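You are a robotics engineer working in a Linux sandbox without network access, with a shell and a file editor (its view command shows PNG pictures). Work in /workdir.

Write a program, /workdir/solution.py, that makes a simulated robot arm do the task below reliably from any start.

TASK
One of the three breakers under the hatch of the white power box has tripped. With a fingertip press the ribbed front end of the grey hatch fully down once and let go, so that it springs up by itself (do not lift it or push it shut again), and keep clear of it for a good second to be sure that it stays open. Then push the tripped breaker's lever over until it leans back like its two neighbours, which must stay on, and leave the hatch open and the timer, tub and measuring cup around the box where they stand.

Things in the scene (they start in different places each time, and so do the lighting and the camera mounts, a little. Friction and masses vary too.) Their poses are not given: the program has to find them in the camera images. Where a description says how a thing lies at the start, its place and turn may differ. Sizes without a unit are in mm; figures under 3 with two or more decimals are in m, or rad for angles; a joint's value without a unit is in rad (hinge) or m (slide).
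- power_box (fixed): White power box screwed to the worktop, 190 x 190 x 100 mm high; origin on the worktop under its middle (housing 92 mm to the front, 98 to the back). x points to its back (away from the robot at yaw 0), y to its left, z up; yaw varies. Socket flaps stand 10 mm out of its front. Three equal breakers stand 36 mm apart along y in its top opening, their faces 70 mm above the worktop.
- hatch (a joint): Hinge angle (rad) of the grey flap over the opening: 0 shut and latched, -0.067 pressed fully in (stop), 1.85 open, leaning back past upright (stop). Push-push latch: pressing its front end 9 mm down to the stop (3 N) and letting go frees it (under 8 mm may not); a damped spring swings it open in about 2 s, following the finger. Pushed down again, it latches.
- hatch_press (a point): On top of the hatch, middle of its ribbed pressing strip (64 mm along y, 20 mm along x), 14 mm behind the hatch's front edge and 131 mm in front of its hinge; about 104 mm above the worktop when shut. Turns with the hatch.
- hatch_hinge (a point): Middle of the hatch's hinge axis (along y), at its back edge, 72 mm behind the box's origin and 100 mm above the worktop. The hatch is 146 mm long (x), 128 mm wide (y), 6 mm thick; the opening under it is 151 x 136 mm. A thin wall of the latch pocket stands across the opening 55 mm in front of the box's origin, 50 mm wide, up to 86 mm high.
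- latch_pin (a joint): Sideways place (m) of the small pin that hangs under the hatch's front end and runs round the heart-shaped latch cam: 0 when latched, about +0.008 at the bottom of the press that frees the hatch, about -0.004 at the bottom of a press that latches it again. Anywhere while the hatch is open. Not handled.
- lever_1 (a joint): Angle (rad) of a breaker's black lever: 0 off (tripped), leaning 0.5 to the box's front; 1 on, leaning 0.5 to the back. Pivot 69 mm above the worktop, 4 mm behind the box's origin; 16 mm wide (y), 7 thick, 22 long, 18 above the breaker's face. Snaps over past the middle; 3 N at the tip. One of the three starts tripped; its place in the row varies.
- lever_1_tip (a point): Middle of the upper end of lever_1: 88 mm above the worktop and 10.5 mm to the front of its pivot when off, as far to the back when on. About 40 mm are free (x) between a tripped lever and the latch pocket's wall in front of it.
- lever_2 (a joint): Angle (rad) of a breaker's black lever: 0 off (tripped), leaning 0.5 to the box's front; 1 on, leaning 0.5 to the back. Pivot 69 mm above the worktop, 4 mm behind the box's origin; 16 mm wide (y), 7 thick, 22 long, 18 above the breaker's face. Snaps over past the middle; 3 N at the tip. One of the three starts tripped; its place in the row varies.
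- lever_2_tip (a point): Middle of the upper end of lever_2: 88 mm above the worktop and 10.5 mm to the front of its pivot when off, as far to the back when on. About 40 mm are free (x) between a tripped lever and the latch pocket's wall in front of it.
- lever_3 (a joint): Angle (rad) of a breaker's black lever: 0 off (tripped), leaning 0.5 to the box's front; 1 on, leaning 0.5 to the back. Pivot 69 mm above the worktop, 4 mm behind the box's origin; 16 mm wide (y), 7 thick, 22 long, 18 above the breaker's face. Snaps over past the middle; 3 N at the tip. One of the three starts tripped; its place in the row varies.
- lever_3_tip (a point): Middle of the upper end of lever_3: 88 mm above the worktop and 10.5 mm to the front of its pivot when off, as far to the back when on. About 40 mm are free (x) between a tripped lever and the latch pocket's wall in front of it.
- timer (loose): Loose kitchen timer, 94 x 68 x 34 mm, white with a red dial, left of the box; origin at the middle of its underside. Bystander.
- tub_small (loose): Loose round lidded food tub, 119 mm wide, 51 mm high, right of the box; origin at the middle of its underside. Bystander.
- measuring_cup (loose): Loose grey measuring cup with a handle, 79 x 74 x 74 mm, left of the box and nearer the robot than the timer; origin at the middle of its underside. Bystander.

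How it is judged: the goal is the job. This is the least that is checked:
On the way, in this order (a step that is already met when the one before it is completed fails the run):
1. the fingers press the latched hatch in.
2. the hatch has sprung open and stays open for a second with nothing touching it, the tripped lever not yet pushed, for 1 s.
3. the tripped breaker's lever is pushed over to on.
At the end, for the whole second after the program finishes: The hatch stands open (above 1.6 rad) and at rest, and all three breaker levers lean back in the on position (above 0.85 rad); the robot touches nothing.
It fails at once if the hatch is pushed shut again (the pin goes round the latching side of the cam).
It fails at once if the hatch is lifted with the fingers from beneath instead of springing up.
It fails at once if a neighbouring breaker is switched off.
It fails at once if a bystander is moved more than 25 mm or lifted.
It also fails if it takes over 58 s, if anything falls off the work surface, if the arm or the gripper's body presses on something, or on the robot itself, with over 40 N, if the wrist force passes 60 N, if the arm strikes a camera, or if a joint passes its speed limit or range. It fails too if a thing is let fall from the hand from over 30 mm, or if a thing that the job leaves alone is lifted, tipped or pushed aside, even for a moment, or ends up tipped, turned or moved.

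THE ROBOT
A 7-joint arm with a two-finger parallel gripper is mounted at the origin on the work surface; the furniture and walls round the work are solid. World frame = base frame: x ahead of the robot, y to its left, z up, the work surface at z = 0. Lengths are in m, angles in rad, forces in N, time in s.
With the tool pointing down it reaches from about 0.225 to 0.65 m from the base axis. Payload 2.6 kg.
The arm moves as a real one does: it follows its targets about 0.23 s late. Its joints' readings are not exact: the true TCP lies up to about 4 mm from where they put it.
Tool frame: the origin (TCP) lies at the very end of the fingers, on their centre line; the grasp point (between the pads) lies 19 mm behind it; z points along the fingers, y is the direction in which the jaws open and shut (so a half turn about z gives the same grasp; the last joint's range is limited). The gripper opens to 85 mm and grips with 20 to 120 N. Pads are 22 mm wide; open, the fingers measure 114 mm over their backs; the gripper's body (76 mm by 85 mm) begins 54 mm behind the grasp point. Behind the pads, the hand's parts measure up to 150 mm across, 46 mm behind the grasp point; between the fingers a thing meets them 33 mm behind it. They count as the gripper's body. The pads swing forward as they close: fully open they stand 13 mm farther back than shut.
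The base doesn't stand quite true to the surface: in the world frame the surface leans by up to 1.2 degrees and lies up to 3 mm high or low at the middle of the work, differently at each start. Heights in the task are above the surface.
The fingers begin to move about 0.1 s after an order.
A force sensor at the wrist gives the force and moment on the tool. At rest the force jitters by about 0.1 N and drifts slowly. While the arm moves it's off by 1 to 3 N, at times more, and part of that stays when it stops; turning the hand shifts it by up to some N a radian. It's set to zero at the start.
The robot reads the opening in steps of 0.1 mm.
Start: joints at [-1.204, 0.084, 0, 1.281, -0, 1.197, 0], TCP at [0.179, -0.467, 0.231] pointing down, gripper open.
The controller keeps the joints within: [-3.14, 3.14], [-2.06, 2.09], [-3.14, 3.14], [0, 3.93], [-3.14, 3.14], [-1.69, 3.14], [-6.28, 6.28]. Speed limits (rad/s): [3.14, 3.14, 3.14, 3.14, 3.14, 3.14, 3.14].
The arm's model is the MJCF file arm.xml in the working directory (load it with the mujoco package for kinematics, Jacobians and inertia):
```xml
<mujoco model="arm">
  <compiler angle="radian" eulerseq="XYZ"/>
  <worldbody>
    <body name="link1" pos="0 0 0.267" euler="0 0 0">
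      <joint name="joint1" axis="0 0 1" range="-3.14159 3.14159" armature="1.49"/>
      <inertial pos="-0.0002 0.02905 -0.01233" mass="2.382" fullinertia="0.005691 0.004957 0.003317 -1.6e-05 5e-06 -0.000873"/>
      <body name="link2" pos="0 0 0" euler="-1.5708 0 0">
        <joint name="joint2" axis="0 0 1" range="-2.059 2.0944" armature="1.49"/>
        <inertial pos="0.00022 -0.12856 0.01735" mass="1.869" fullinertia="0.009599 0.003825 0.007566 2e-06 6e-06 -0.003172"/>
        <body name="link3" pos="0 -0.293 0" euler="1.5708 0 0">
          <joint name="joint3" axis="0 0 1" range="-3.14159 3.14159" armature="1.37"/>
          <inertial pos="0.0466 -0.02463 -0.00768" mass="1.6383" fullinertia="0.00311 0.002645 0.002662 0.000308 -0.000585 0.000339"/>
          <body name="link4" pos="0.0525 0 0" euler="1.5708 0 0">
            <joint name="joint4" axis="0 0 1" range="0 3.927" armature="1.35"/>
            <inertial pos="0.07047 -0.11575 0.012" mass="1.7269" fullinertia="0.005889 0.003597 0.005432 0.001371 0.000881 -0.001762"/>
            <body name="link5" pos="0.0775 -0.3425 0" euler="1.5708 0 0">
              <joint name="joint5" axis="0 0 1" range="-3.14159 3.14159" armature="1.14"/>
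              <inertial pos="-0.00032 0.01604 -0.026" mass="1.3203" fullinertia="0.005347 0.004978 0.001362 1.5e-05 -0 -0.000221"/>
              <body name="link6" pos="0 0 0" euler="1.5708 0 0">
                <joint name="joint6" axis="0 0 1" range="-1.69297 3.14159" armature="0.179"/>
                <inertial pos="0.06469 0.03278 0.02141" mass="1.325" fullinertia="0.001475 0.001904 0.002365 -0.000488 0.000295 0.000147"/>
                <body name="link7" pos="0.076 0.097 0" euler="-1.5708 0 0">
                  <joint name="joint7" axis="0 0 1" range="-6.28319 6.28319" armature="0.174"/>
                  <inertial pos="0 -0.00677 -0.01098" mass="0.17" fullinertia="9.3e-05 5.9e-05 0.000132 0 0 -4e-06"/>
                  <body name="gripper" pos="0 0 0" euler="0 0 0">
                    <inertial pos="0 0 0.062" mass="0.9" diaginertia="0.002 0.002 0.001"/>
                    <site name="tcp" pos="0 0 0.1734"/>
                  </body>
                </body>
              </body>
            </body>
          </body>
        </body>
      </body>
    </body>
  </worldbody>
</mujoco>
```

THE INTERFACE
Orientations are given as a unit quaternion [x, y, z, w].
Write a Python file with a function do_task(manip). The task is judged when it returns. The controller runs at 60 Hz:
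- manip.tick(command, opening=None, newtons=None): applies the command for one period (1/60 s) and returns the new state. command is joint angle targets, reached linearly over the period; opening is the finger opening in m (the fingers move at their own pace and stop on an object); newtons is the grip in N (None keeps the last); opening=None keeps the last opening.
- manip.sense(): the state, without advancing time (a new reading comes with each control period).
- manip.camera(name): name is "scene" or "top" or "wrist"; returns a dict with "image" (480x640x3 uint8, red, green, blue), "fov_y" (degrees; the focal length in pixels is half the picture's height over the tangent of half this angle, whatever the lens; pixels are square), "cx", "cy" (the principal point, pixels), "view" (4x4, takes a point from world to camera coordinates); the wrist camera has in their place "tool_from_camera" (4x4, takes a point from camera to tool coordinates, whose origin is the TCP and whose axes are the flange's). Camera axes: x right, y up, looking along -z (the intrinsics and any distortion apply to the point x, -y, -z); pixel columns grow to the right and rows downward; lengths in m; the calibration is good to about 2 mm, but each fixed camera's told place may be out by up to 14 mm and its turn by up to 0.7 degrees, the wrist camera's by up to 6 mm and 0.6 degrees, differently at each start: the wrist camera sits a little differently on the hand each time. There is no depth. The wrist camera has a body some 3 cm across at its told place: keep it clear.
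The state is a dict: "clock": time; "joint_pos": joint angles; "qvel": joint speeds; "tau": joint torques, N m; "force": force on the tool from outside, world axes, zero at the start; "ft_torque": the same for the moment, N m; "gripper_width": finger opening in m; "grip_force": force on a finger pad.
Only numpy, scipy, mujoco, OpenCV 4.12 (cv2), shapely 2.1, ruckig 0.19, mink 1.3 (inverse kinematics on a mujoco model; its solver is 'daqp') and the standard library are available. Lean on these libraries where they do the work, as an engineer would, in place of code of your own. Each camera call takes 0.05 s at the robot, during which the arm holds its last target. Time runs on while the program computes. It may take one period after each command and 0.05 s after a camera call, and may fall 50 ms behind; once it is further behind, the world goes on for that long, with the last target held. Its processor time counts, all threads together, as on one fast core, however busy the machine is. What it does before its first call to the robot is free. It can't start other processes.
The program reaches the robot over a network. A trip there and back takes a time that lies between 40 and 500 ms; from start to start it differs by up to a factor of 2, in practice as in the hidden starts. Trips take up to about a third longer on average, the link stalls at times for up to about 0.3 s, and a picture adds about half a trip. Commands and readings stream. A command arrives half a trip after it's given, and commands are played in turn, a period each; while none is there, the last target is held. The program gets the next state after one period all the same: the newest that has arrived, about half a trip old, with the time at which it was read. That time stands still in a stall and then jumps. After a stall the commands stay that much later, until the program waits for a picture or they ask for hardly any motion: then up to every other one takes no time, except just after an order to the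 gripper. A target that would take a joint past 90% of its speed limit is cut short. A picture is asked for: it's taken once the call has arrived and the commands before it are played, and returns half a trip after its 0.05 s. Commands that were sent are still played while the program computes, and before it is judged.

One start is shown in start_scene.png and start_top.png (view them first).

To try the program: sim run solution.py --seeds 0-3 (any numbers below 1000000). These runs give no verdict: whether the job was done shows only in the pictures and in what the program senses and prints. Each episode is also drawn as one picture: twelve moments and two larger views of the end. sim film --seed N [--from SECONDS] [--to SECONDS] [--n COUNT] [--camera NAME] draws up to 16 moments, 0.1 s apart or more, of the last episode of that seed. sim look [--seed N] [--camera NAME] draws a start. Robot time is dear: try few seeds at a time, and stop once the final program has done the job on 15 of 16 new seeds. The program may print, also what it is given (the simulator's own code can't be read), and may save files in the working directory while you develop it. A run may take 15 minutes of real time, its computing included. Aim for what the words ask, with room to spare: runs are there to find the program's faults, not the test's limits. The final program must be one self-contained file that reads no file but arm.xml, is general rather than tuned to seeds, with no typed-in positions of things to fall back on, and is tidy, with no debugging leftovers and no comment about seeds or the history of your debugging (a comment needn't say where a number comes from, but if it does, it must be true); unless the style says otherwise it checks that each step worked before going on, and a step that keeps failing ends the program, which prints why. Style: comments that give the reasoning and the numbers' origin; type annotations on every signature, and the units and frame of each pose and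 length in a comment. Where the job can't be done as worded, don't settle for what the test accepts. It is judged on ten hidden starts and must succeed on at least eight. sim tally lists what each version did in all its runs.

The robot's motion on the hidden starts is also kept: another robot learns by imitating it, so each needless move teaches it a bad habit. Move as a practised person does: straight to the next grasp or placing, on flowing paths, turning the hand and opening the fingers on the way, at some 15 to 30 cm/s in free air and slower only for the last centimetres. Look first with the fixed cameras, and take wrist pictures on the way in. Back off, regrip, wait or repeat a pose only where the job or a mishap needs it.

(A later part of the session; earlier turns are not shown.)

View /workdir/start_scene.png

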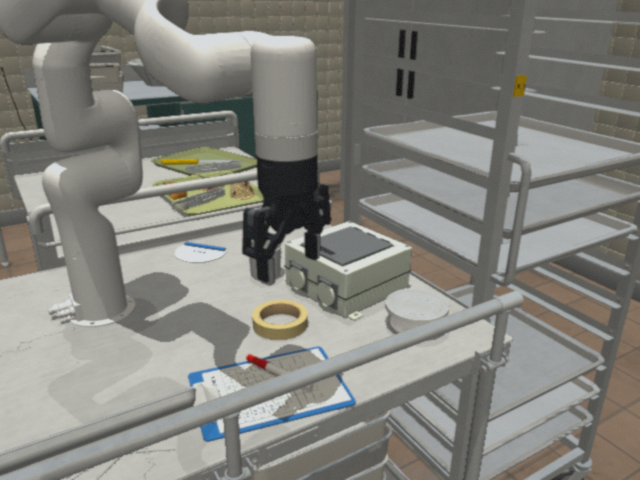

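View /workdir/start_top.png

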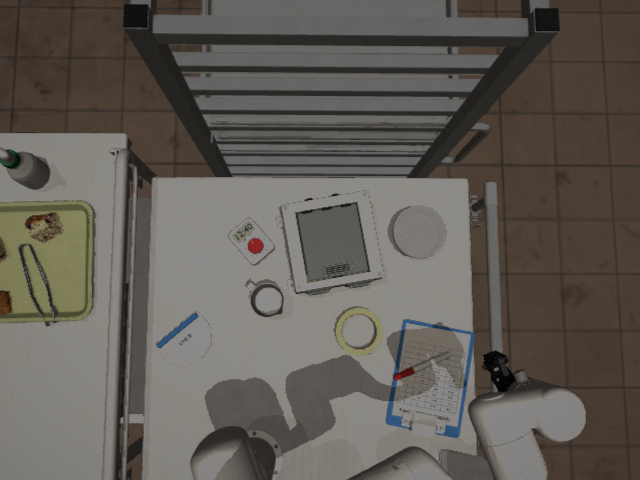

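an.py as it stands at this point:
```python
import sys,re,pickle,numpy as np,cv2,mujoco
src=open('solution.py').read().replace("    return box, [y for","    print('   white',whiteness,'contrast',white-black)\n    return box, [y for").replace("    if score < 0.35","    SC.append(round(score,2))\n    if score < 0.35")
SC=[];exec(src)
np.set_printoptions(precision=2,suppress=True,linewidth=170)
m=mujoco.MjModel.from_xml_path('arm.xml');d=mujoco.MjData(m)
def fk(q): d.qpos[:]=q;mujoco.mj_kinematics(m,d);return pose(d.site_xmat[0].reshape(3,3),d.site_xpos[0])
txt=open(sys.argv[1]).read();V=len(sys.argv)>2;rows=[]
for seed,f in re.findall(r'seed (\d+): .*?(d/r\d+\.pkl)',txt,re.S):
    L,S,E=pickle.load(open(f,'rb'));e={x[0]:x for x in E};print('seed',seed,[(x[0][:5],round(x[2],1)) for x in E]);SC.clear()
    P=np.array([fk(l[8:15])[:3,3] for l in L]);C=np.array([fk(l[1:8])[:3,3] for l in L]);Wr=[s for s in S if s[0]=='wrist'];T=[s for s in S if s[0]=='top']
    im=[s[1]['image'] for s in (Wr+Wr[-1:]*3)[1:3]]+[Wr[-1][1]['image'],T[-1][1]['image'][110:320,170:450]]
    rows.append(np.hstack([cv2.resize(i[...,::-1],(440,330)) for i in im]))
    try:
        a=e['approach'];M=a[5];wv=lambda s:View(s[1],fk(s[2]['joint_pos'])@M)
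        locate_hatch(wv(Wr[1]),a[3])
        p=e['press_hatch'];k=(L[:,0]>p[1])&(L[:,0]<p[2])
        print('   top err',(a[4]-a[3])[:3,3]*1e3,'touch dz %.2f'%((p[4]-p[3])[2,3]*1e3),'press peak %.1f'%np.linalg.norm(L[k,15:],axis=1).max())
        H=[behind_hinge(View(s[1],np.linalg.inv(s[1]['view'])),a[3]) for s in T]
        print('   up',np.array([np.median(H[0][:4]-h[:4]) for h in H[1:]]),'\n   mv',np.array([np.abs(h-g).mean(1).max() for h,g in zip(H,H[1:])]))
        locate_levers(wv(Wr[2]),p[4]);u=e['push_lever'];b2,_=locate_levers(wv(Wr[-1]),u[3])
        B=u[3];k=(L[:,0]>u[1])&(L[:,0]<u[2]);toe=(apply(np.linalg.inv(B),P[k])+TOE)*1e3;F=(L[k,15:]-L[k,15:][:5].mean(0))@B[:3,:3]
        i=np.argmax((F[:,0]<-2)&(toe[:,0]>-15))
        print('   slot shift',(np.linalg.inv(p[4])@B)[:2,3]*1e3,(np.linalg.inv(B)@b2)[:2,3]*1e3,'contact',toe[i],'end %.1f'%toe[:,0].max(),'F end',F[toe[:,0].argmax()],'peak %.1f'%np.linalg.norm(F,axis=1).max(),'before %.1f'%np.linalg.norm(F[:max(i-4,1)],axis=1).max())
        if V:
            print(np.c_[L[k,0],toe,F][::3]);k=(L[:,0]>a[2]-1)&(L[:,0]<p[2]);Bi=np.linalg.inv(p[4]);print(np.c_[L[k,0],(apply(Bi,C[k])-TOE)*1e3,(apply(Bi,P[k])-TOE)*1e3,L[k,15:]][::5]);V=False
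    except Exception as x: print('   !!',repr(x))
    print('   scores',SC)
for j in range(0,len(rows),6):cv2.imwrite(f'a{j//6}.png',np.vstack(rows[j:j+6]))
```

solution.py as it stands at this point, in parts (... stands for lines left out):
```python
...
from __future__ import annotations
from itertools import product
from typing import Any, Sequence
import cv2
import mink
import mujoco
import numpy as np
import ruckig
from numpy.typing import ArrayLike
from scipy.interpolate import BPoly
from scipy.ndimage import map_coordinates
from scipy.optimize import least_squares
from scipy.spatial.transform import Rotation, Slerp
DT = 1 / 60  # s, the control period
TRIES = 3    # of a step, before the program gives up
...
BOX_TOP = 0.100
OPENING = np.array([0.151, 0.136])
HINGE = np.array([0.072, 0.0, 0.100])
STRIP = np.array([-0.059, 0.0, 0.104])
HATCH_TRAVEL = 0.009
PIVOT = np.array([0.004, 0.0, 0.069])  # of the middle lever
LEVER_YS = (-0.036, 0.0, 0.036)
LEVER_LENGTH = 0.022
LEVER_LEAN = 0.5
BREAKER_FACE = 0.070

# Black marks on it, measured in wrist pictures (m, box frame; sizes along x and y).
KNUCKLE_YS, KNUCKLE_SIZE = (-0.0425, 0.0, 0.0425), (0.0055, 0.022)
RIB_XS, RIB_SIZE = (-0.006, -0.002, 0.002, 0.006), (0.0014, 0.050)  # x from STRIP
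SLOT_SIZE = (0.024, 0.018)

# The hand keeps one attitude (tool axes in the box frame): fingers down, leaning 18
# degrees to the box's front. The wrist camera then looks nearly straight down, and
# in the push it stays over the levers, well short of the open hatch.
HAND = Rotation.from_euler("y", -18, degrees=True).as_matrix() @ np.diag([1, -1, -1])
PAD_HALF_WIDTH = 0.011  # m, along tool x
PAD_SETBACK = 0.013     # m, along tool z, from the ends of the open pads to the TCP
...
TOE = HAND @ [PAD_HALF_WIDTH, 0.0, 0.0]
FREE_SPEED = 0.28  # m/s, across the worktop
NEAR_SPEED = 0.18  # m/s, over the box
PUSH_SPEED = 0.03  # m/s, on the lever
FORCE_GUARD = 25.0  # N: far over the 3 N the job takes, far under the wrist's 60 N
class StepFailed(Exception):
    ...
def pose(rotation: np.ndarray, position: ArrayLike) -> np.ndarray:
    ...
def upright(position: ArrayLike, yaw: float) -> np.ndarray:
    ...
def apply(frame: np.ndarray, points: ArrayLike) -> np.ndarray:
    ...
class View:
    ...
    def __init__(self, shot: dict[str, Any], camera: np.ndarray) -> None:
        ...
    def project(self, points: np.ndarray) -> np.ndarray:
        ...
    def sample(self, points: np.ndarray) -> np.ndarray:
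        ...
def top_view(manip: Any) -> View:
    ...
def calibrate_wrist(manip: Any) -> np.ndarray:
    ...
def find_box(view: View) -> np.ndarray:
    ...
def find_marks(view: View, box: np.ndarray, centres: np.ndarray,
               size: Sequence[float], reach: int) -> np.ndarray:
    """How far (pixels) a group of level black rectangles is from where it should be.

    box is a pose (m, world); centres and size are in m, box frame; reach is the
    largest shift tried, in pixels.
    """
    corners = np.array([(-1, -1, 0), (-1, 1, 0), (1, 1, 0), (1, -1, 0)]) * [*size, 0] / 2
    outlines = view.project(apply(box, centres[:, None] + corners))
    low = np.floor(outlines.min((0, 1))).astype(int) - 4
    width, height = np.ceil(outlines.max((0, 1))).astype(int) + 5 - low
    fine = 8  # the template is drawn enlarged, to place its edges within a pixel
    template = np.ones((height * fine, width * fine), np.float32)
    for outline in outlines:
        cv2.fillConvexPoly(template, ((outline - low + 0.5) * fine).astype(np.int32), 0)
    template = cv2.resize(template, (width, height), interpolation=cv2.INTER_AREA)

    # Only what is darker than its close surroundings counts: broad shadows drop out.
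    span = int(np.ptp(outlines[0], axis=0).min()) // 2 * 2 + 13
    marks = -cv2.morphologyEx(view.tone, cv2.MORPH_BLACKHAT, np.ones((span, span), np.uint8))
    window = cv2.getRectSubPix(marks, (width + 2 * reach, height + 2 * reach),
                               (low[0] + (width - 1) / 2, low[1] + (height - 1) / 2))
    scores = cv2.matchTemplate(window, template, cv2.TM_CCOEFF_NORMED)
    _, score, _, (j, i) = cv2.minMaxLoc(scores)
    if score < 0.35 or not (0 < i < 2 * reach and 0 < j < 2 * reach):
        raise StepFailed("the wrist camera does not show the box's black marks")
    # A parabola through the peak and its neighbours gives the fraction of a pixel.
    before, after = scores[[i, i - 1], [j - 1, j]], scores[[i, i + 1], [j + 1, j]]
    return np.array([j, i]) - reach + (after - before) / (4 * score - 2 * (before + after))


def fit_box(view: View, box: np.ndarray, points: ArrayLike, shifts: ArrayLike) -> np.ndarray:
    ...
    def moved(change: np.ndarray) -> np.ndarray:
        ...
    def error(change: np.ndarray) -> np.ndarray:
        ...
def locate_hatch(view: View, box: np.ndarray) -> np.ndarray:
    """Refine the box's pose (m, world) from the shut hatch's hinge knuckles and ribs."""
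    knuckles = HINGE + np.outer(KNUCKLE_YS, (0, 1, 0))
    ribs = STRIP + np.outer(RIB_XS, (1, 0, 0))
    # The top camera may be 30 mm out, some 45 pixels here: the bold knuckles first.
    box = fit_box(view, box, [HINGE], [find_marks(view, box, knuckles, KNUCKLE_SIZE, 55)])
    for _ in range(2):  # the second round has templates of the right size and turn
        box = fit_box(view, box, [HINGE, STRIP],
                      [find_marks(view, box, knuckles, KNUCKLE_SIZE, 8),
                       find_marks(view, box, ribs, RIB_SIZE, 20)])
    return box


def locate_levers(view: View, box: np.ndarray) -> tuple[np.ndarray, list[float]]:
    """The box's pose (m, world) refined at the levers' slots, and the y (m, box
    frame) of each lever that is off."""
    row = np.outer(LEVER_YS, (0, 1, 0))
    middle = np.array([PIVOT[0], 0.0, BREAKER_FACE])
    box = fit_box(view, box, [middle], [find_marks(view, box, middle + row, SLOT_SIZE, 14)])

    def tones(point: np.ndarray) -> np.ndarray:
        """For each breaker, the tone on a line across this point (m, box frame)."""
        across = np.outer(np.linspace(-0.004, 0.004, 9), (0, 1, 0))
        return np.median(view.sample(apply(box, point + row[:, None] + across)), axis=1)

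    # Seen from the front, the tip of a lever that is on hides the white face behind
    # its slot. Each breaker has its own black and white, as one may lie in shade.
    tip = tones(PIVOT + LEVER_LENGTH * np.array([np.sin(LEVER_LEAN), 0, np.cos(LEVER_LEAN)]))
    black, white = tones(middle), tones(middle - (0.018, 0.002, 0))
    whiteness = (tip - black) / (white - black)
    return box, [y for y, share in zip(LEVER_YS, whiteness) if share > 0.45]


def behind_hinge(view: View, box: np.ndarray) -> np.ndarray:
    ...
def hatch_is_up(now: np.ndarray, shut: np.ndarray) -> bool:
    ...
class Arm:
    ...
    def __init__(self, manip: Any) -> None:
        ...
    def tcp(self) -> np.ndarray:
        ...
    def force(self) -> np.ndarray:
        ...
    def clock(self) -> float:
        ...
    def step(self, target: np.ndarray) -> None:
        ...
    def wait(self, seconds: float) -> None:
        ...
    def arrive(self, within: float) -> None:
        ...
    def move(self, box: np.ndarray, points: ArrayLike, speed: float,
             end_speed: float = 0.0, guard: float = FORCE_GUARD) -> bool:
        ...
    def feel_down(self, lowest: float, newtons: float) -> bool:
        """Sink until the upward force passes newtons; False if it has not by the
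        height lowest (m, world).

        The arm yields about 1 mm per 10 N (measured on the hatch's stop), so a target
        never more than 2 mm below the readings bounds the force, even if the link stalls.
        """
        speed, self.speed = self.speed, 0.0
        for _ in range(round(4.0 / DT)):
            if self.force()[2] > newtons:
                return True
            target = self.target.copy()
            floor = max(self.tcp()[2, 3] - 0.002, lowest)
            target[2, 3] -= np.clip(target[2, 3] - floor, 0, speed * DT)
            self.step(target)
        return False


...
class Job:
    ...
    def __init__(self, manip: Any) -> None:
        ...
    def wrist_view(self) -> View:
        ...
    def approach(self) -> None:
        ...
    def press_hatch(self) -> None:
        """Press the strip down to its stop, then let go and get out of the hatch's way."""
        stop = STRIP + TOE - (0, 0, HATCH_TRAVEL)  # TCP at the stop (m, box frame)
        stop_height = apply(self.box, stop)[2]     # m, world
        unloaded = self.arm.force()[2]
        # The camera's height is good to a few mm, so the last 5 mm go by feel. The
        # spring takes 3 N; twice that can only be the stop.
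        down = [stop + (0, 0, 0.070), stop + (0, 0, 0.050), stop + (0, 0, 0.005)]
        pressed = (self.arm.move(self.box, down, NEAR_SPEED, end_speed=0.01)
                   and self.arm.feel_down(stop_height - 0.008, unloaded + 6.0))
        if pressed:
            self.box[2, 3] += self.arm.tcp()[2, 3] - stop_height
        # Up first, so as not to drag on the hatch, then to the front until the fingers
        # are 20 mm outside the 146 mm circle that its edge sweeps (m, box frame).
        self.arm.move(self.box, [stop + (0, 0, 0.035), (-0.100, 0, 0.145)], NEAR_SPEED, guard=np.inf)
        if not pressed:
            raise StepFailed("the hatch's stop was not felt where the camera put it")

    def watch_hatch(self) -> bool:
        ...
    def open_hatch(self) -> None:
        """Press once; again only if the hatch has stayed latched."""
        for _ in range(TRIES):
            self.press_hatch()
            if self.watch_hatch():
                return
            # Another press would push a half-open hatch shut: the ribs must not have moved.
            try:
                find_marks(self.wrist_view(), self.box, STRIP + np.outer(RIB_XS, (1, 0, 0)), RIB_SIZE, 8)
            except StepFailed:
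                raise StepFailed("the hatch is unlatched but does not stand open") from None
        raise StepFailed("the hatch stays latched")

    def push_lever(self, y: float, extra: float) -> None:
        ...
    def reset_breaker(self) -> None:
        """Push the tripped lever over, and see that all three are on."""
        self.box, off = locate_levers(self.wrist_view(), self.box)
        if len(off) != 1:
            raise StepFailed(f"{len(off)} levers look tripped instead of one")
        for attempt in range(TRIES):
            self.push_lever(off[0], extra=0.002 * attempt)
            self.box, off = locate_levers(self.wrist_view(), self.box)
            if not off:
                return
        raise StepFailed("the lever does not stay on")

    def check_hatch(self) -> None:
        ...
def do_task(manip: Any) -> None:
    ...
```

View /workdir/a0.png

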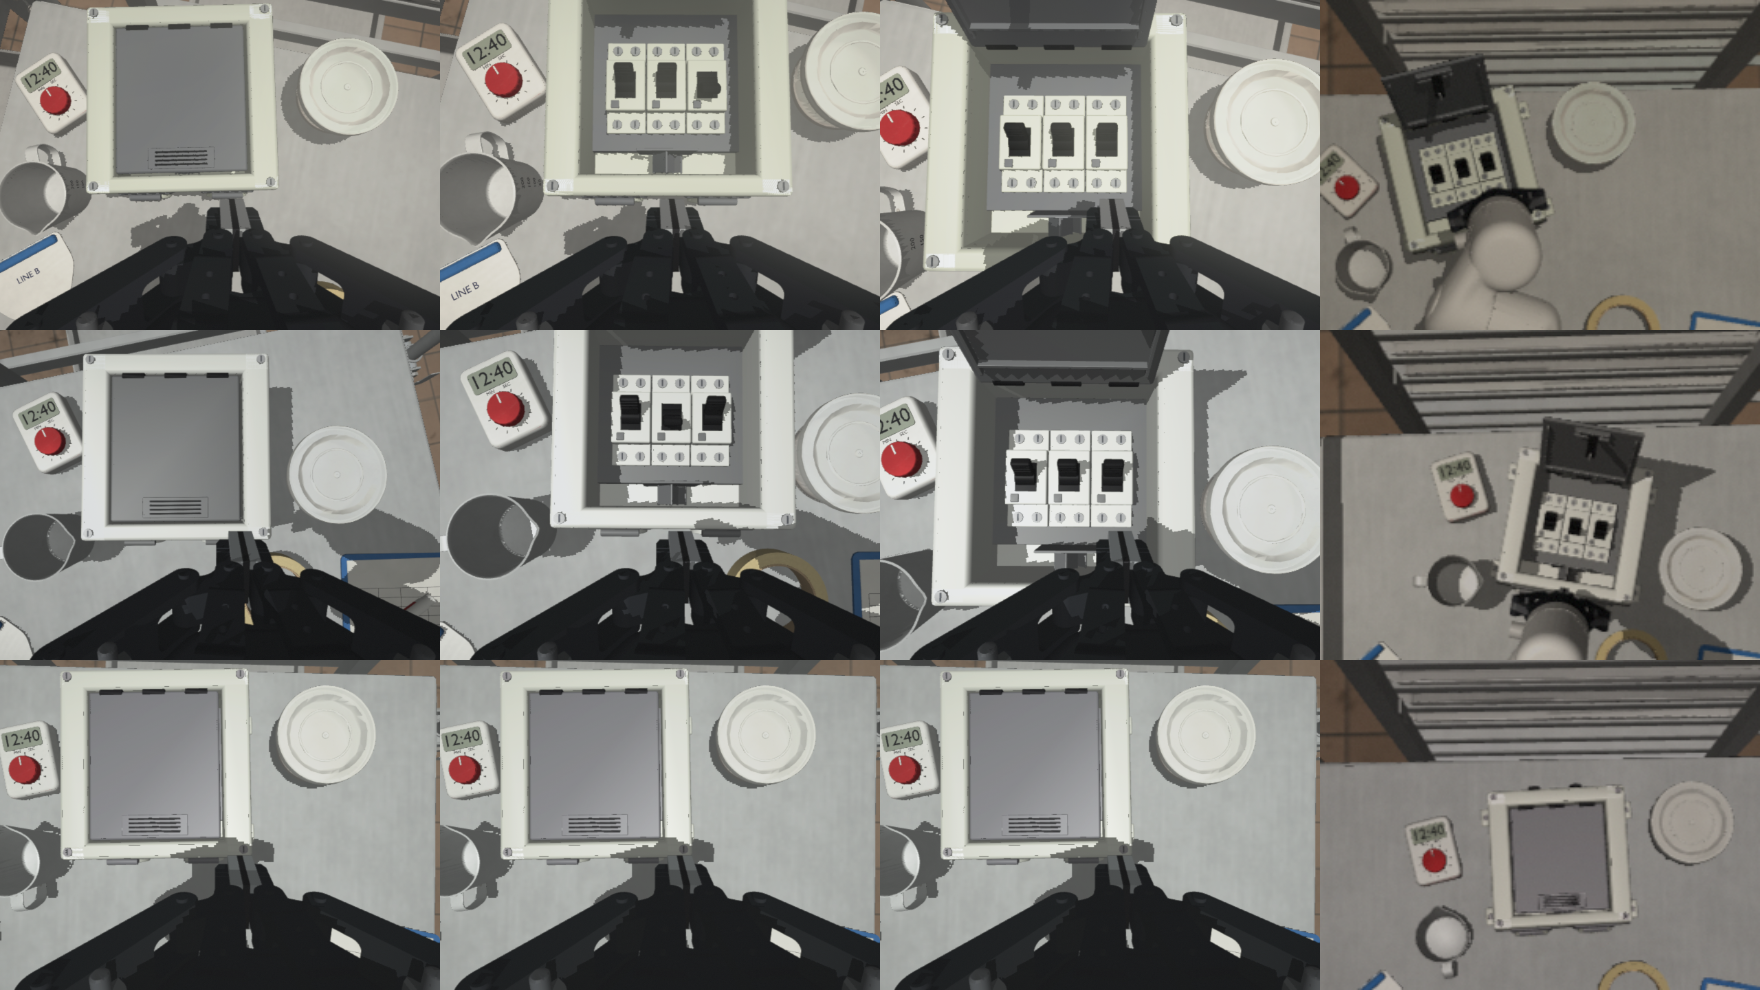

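```bash
cd /workdir; cat > t3.py <<'E'
import re,pickle
exec(open('solution.py').read())
np.set_printoptions(precision=2,suppress=True,linewidth=170)
m=mujoco.MjModel.from_xml_path('arm.xml');d=mujoco.MjData(m)
def fk(q): d.qpos[:]=q;mujoco.mj_kinematics(m,d);return pose(d.site_xmat[0].reshape(3,3),d.site_xpos[0])
I=[]
for f in re.findall(r'd/r\d+\.pkl',open('o1.txt').read()):
    L,S,E=pickle.load(open(f,'rb'));a=E[0];s=[s for s in S if s[0]=='wrist'][1]
    v=View(s[1],fk(s[2]['joint_pos'])@a[5]);print('mount',(a[5]-s[1]['tool_from_camera'])[:3,3]*1e3,'box',a[4][:3,3]*1e3)
    xs=np.arange(.1,-.1,-.0003)
    p=np.exp(v.sample(apply(a[4],np.stack(np.broadcast_arrays(xs[:,None],xs,.103),-1))))-10
    p=cv2.cvtColor(p.astype('uint8'),cv2.COLOR_GRAY2BGR);g=lambda x,y:(round((.1-y)/.0003),round((.1-x)/.0003))
    cv2.rectangle(p,g(.073,.064),g(-.073,-.064),(0,255,0))
    for r in RIB_XS:cv2.line(p,g(r-.059,.025),g(r-.059,.01),(0,0,255))
    I.append(p)
    P=np.array([fk(l[8:15])[:3,3] for l in L]);z=(apply(np.linalg.inv(a[4]),P)-TOE)[:,2]*1e3
    k=(L[:,0]>a[2]+1.2)&(L[:,17]>1.5);print('first contact',z[k][:3],'min',z[L[:,0]<9].min())
cv2.imwrite('m.png',np.hstack(I))
E
python t3.py
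```

View /workdir/m.png

```text
mount [3.8 4.6 1.8] box [507.06  -9.21   3.71]
first contact [100.93 100.84 100.8 ] min 91.95205525038128
mount [ 6.2 -0.4  0.4] box [ 473.58 -156.27    4.53]
first contact [98.81 98.74 98.68] min 89.75284747349757
mount [1.2 0.4 3.6] box [ 470.42 -127.01    4.74]
first contact [95.98 95.86 95.77] min 87.40782892999745
```

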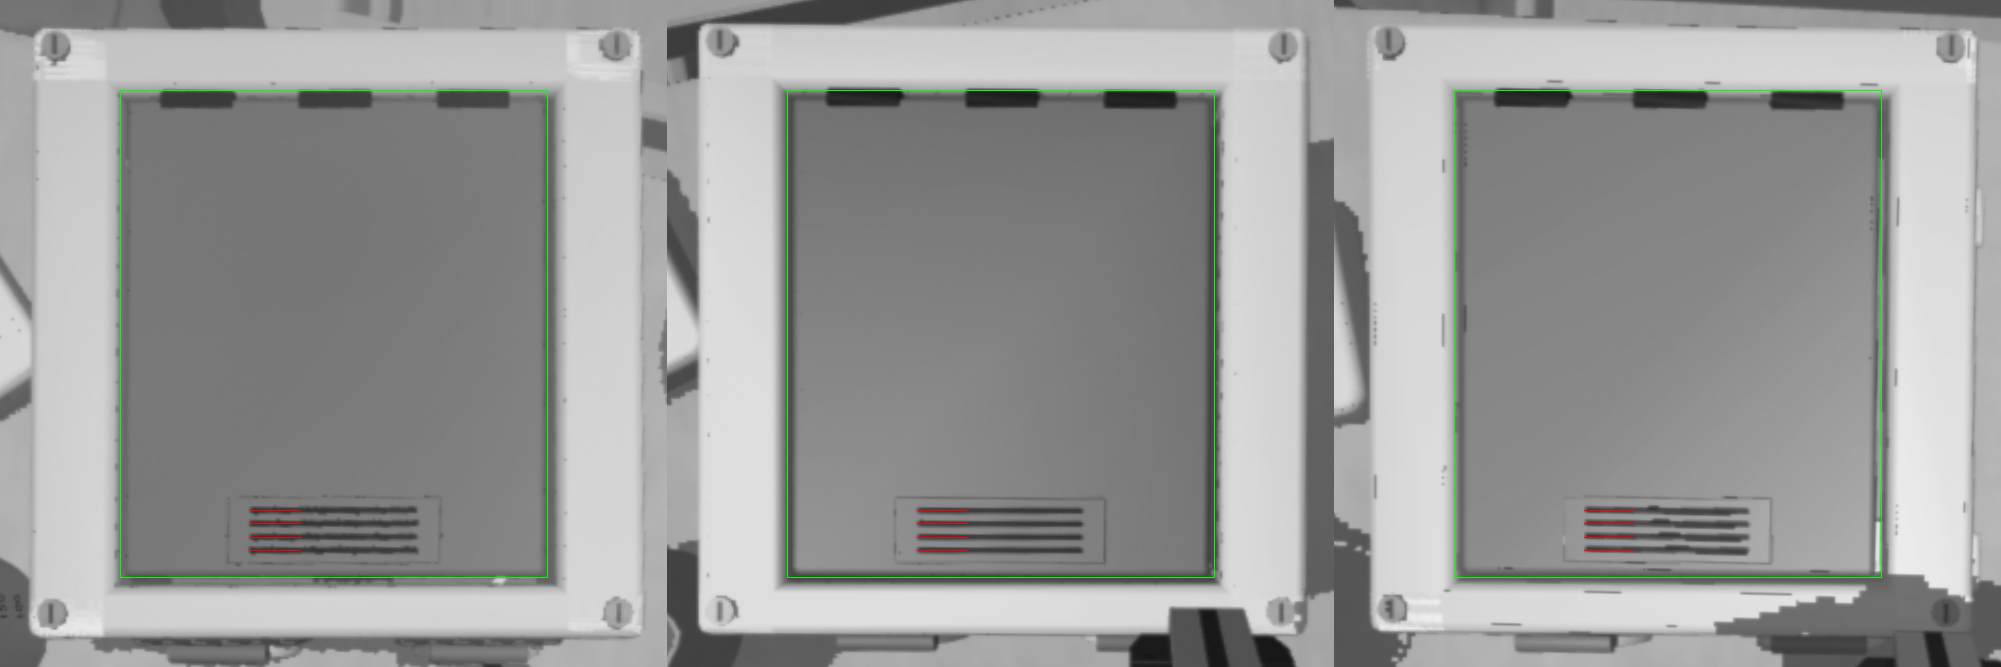

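```bash
cd /workdir; cat > ed.py <<'E'
s=open('solution.py').read()
def r(a,b):
    global s
    assert s.count(a)==1,a
    s=s.replace(a,b)
r('''KNUCKLE_YS, KNUCKLE_SIZE = (-0.0425, 0.0, 0.0425), (0.0055, 0.022)
RIB_XS, RIB_SIZE = (-0.006, -0.002, 0.002, 0.006), (0.0014, 0.050)  # x from STRIP
''','''KNUCKLES = np.array([(0.0725, y, 0.104) for y in (-0.0425, 0.0, 0.0425)])  # their tops
KNUCKLE_SIZE = (0.0055, 0.022)
RIBS = STRIP + [(x, 0.0, 0.0) for x in (-0.006, -0.002, 0.002, 0.006)]
RIB_SIZE = (0.0014, 0.050)
''')
r("measured in wrist pictures (m","estimated from wrist pictures (m")
r('''    knuckles = HINGE + np.outer(KNUCKLE_YS, (0, 1, 0))
    ribs = STRIP + np.outer(RIB_XS, (1, 0, 0))
''','')
r("[HINGE], [find_marks(view, box, knuckles,","[KNUCKLES[1]], [find_marks(view, box, KNUCKLES,")
r("[HINGE, STRIP]","[KNUCKLES[1], STRIP]")
r("box, knuckles, K","box, KNUCKLES, K");r("box, ribs, R","box, RIBS, R")
r("STRIP + np.outer(RIB_XS, (1, 0, 0))","RIBS")
r("reach: int) ->","reach: int, front_only: bool = False) ->")
r("largest shift tried, in pixels.","largest shift tried, in pixels. front_only leaves out their back half, which is\n    the upper one in a wrist picture.")
r('''interpolation=cv2.INTER_AREA)
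''','''interpolation=cv2.INTER_AREA)
    if front_only:
        cut = height // 2
        template, low, height = template[cut:], low + (0, cut), height - cut
''')
r('''    box = fit_box(view, box, [middle], [find_marks(view, box, middle + row, SLOT_SIZE, 14)])
''','''    # A lever that is on merges with its slot's back edge; the front edge always shows.
    shift = find_marks(view, box, middle + row, SLOT_SIZE, 14, front_only=True)
    box = fit_box(view, box, [middle], [shift])
''')
r("never more than 2 mm below","never more than 2.5 mm below");r("[2, 3] - 0.002,","[2, 3] - 0.0025,");r("round(4.0 / DT)","round(6.0 / DT)")
r("the last 5 mm go","the last 6 mm go");r("stop + (0, 0, 0.005)]","stop + (0, 0, 0.006)]");r("stop_height - 0.008","stop_height - 0.012")
r('''        for attempt in range(TRIES):
            self.push_lever(off[0], extra=0.002 * attempt)
            self.box, off = locate_levers(self.wrist_view(), self.box)
            if not off:
                return
''','''        for attempt in range(TRIES):
            self.push_lever(off[0], extra=0.001 * attempt)
            self.box, still_off = locate_levers(self.wrist_view(), self.box)
            if not still_off:
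                return
            if still_off != off:
                raise StepFailed("a neighbouring lever looks off after the push")
''')
open('solution.py','w').write(s)
E
python ed.py; sed -i "s/e={x\[0\]:x for x in E}/e={x[0]:x for x in E[::-1]}/" an.py; python an.py o1.txt | grep -v -e ' up' -e ' mv'; cat solution.py tail.py > dbg.py; sim run dbg.py --seeds 2-6 | tee o2.txt; python an.py o2.txt
```

View /workdir/a0.png

```text
seed 1 [('appro', 3.3), ('press', 7.3), ('watch', 9.7), ('push_', 12.8), ('check', 13.3)]
   top err [ 12.06 -15.21   3.71] touch dz -2.78 press peak 16.9
   white [ 0.98 -0.06 -0.05] contrast [1.02 0.94 1.02]
   white [-0.02  0.   -0.  ] contrast [0.99 1.09 1.35]
   slot shift [-0.19 -0.38] [-1.11 -0.05] contact [ -9.3  -35.93  83.15] end 5.3 F end [ 0.01  0.   -0.15] peak 4.2 before 1.7
   scores [0.85, 0.85, 0.78, 0.94, 0.94, 0.92, 0.95]
seed 2 [('appro', 2.9), ('press', 7.4), ('watch', 10.1), ('push_', 13.1), ('push_', 16.6), ('push_', 20.3)]
   top err [-9.42 -6.27  4.53] touch dz -4.99 press peak 16.1
   white [ 0.    0.99 -0.29] contrast [1.57 1.77 1.37]
   white [-0.01 -0.16 -0.53] contrast [1.74 1.51 1.16]
   slot shift [ 0.44 -0.51] [-1.18  0.61] contact [-10.52   0.03  83.27] end 5.3 F end [ 0.06 -0.33 -0.15] peak 4.2 before 2.0
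   scores [0.93, 0.95, 0.92, 0.95, 0.97, 0.95, 0.93]
seed 3 [('appro', 2.8)]
   !! KeyError('press_hatch')
   scores [0.91, 0.92, 0.82, 0.94, 0.9]
seed 2: ran (13.99 s, 0.41 s of it while the program computed)
  peaks (forces smoothed over 0.04 s; joint_speed as a share of its limit): {'wrist_N': 20.06, 'joint_speed': 0.2}
  printed:
    Done: the hatch stands open and all three breakers are on.
    d/r215146858.pkl
seed 3: ran (14.0 s, 0.41 s of it while the program computed)
  peaks (forces smoothed over 0.04 s; joint_speed as a share of its limit): {'wrist_N': 20.67, 'joint_speed': 0.19}
  printed:
    Done: the hatch stands open and all three breakers are on.
    d/r215144677.pkl
seed 4: ran (13.38 s, 0.42 s of it while the program computed)
  peaks (forces smoothed over 0.04 s; joint_speed as a share of its limit): {'wrist_N': 18.08, 'joint_speed': 0.19}
  printed:
    Done: the hatch stands open and all three breakers are on.
    d/r215149299.pkl
seed 5: ran (14.08 s, 0.41 s of it while the program computed)
  peaks (forces smoothed over 0.04 s; joint_speed as a share of its limit): {'wrist_N': 19.57, 'joint_speed': 0.2}
  printed:
    Done: the hatch stands open and all three breakers are on.
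    d/r215148798.pkl
seed 6: ran (13.57 s, 0.38 s of it while the program computed)
  peaks (forces smoothed over 0.04 s; joint_speed as a share of its limit): {'wrist_N': 19.92, 'joint_speed': 0.2}
  printed:
    Done: the hatch stands open and all three breakers are on.
    d/r215169237.pkl
seed 2 drawn, picture: /workdir/pics/film_11_2.png
seed 3 drawn, picture: /workdir/pics/film_11_3.png
seed 4 drawn, picture: /workdir/pics/film_11_4.png
seed 5 drawn, picture: /workdir/pics/film_11_5.png
seed 6 drawn, picture: /workdir/pics/film_11_6.png
5 run
seed 2 [('appro', 2.9), ('press', 6.4), ('watch', 9.1), ('push_', 12.2), ('check', 12.7)]
   top err [-9.37 -5.74 -0.39] touch dz -0.04 press peak 21.3
   up [-0.03 -0.03 -0.03 -0.03  0.67  1.31  1.16  1.16  1.16  1.16  1.16  1.16  1.16] 
   mv [0.04 0.01 0.01 0.01 1.06 1.28 0.8  0.03 0.03 0.03 0.03 0.03 0.04]
   white [-0.08  0.99 -0.31] contrast [1.57 1.75 1.36]
   white [-0.07 -0.15 -0.28] contrast [1.63 1.52 1.37]
   slot shift [ 0.52 -0.97] [-1.2   0.35] contact [-10.52   0.03  83.27] end 5.3 F end [-0.06 -0.14 -0.11] peak 4.1 before 1.9
   scores [0.93, 0.95, 0.92, 0.95, 0.97, 0.95, 0.95]
seed 3 [('appro', 2.8), ('press', 6.5), ('watch', 9.1), ('push_', 12.2), ('check', 12.7)]
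   top err [-0.43 11.86 -0.56] touch dz -2.56 press peak 21.2
   up [0.02 0.02 0.02 0.02 1.37 1.14 1.14 1.15 1.14 1.15 1.14 1.15] 
   mv [0.02 0.01 0.01 0.02 1.45 1.09 0.03 0.03 0.03 0.02 0.03 0.03]
   white [-0.43 -0.56  0.97] contrast [1.14 1.07 1.51]
   white [-0.22 -0.42 -0.66] contrast [1.34 1.16 1.  ]
   slot shift [ 2.01 -0.48] [-1.11 -0.61] contact [-9.53 36.02 83.2 ] end 5.3 F end [-0.25  0.28 -0.19] peak 4.3 before 1.9
   scores [0.91, 0.92, 0.82, 0.94, 0.9, 0.93, 0.91]
seed 4 [('appro', 2.8), ('press', 6.0), ('watch', 8.6), ('push_', 11.6), ('check', 12.1)]
   top err [16.28 -4.63  1.79] touch dz 2.52 press peak 18.6
   up [-0.01 -0.01 -0.01 -0.    0.52  1.44  1.18  1.18  1.18  1.18  1.19  1.19  1.19] 
   mv [0.01 0.01 0.01 0.01 0.77 1.47 0.82 0.03 0.03 0.03 0.03 0.03 0.03]
   white [-0.15 -0.19  1.  ] contrast [1.11 1.06 1.33]
   white [-0.1  -0.11 -0.16] contrast [1.1  1.03 1.01]
   slot shift [ 0.   -1.68] [-0.84 -0.71] contact [-9.32 36.   83.15] end 5.3 F end [ 0.01  0.29 -0.36] peak 4.2 before 1.9
   scores [0.9, 0.91, 0.88, 0.91, 0.94, 0.96, 0.95]
seed 5 [('appro', 2.8), ('press', 6.3), ('watch', 9.1), ('push_', 12.2), ('check', 12.8)]
   top err [ 5.47 -1.86 -1.34] touch dz 0.60 press peak 19.8
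   up [-0.01 -0.01 -0.01 -0.    1.58  1.18  1.17  1.17  1.18  1.17  1.17  1.17] 
   mv [0.01 0.01 0.01 0.01 1.63 1.29 0.2  0.03 0.04 0.04 0.04 0.03]
   white [-0.41  1.   -0.37] contrast [1.11 1.53 1.18]
   white [-0.49 -0.64 -0.55] contrast [1.09 0.99 1.04]
   slot shift [ 0.28 -0.4 ] [-1.14  0.33] contact [-9.62  0.05 83.13] end 5.3 F end [0.08 0.36 0.14] peak 4.3 before 1.7
   scores [0.9, 0.9, 0.95, 0.93, 0.95, 0.94, 0.92]
seed 6 [('appro', 2.8), ('press', 5.8), ('watch', 8.7), ('push_', 11.7), ('check', 12.2)]
   top err [3.35 6.55 1.12] touch dz 2.69 press peak 21.0
   up [-0.01 -0.01 -0.01 -0.01  0.96  0.98  0.95  0.95  0.95  0.96  0.95  0.95  0.95] 
   mv [0.01 0.01 0.01 0.01 1.02 1.04 0.3  0.02 0.02 0.02 0.02 0.03 0.02]
   white [-0.16  1.   -0.28] contrast [1.4  1.62 1.27]
   white [-0.21 -0.3  -0.32] contrast [1.34 1.24 1.24]
   slot shift [ 0.06 -1.45] [-0.93 -0.09] contact [-9.45  0.03 83.15] end 5.3 F end [-0.   -0.2  -0.16] peak 4.2 before 1.4
   scores [0.9, 0.9, 0.89, 0.93, 0.93, 0.95, 0.94]
```

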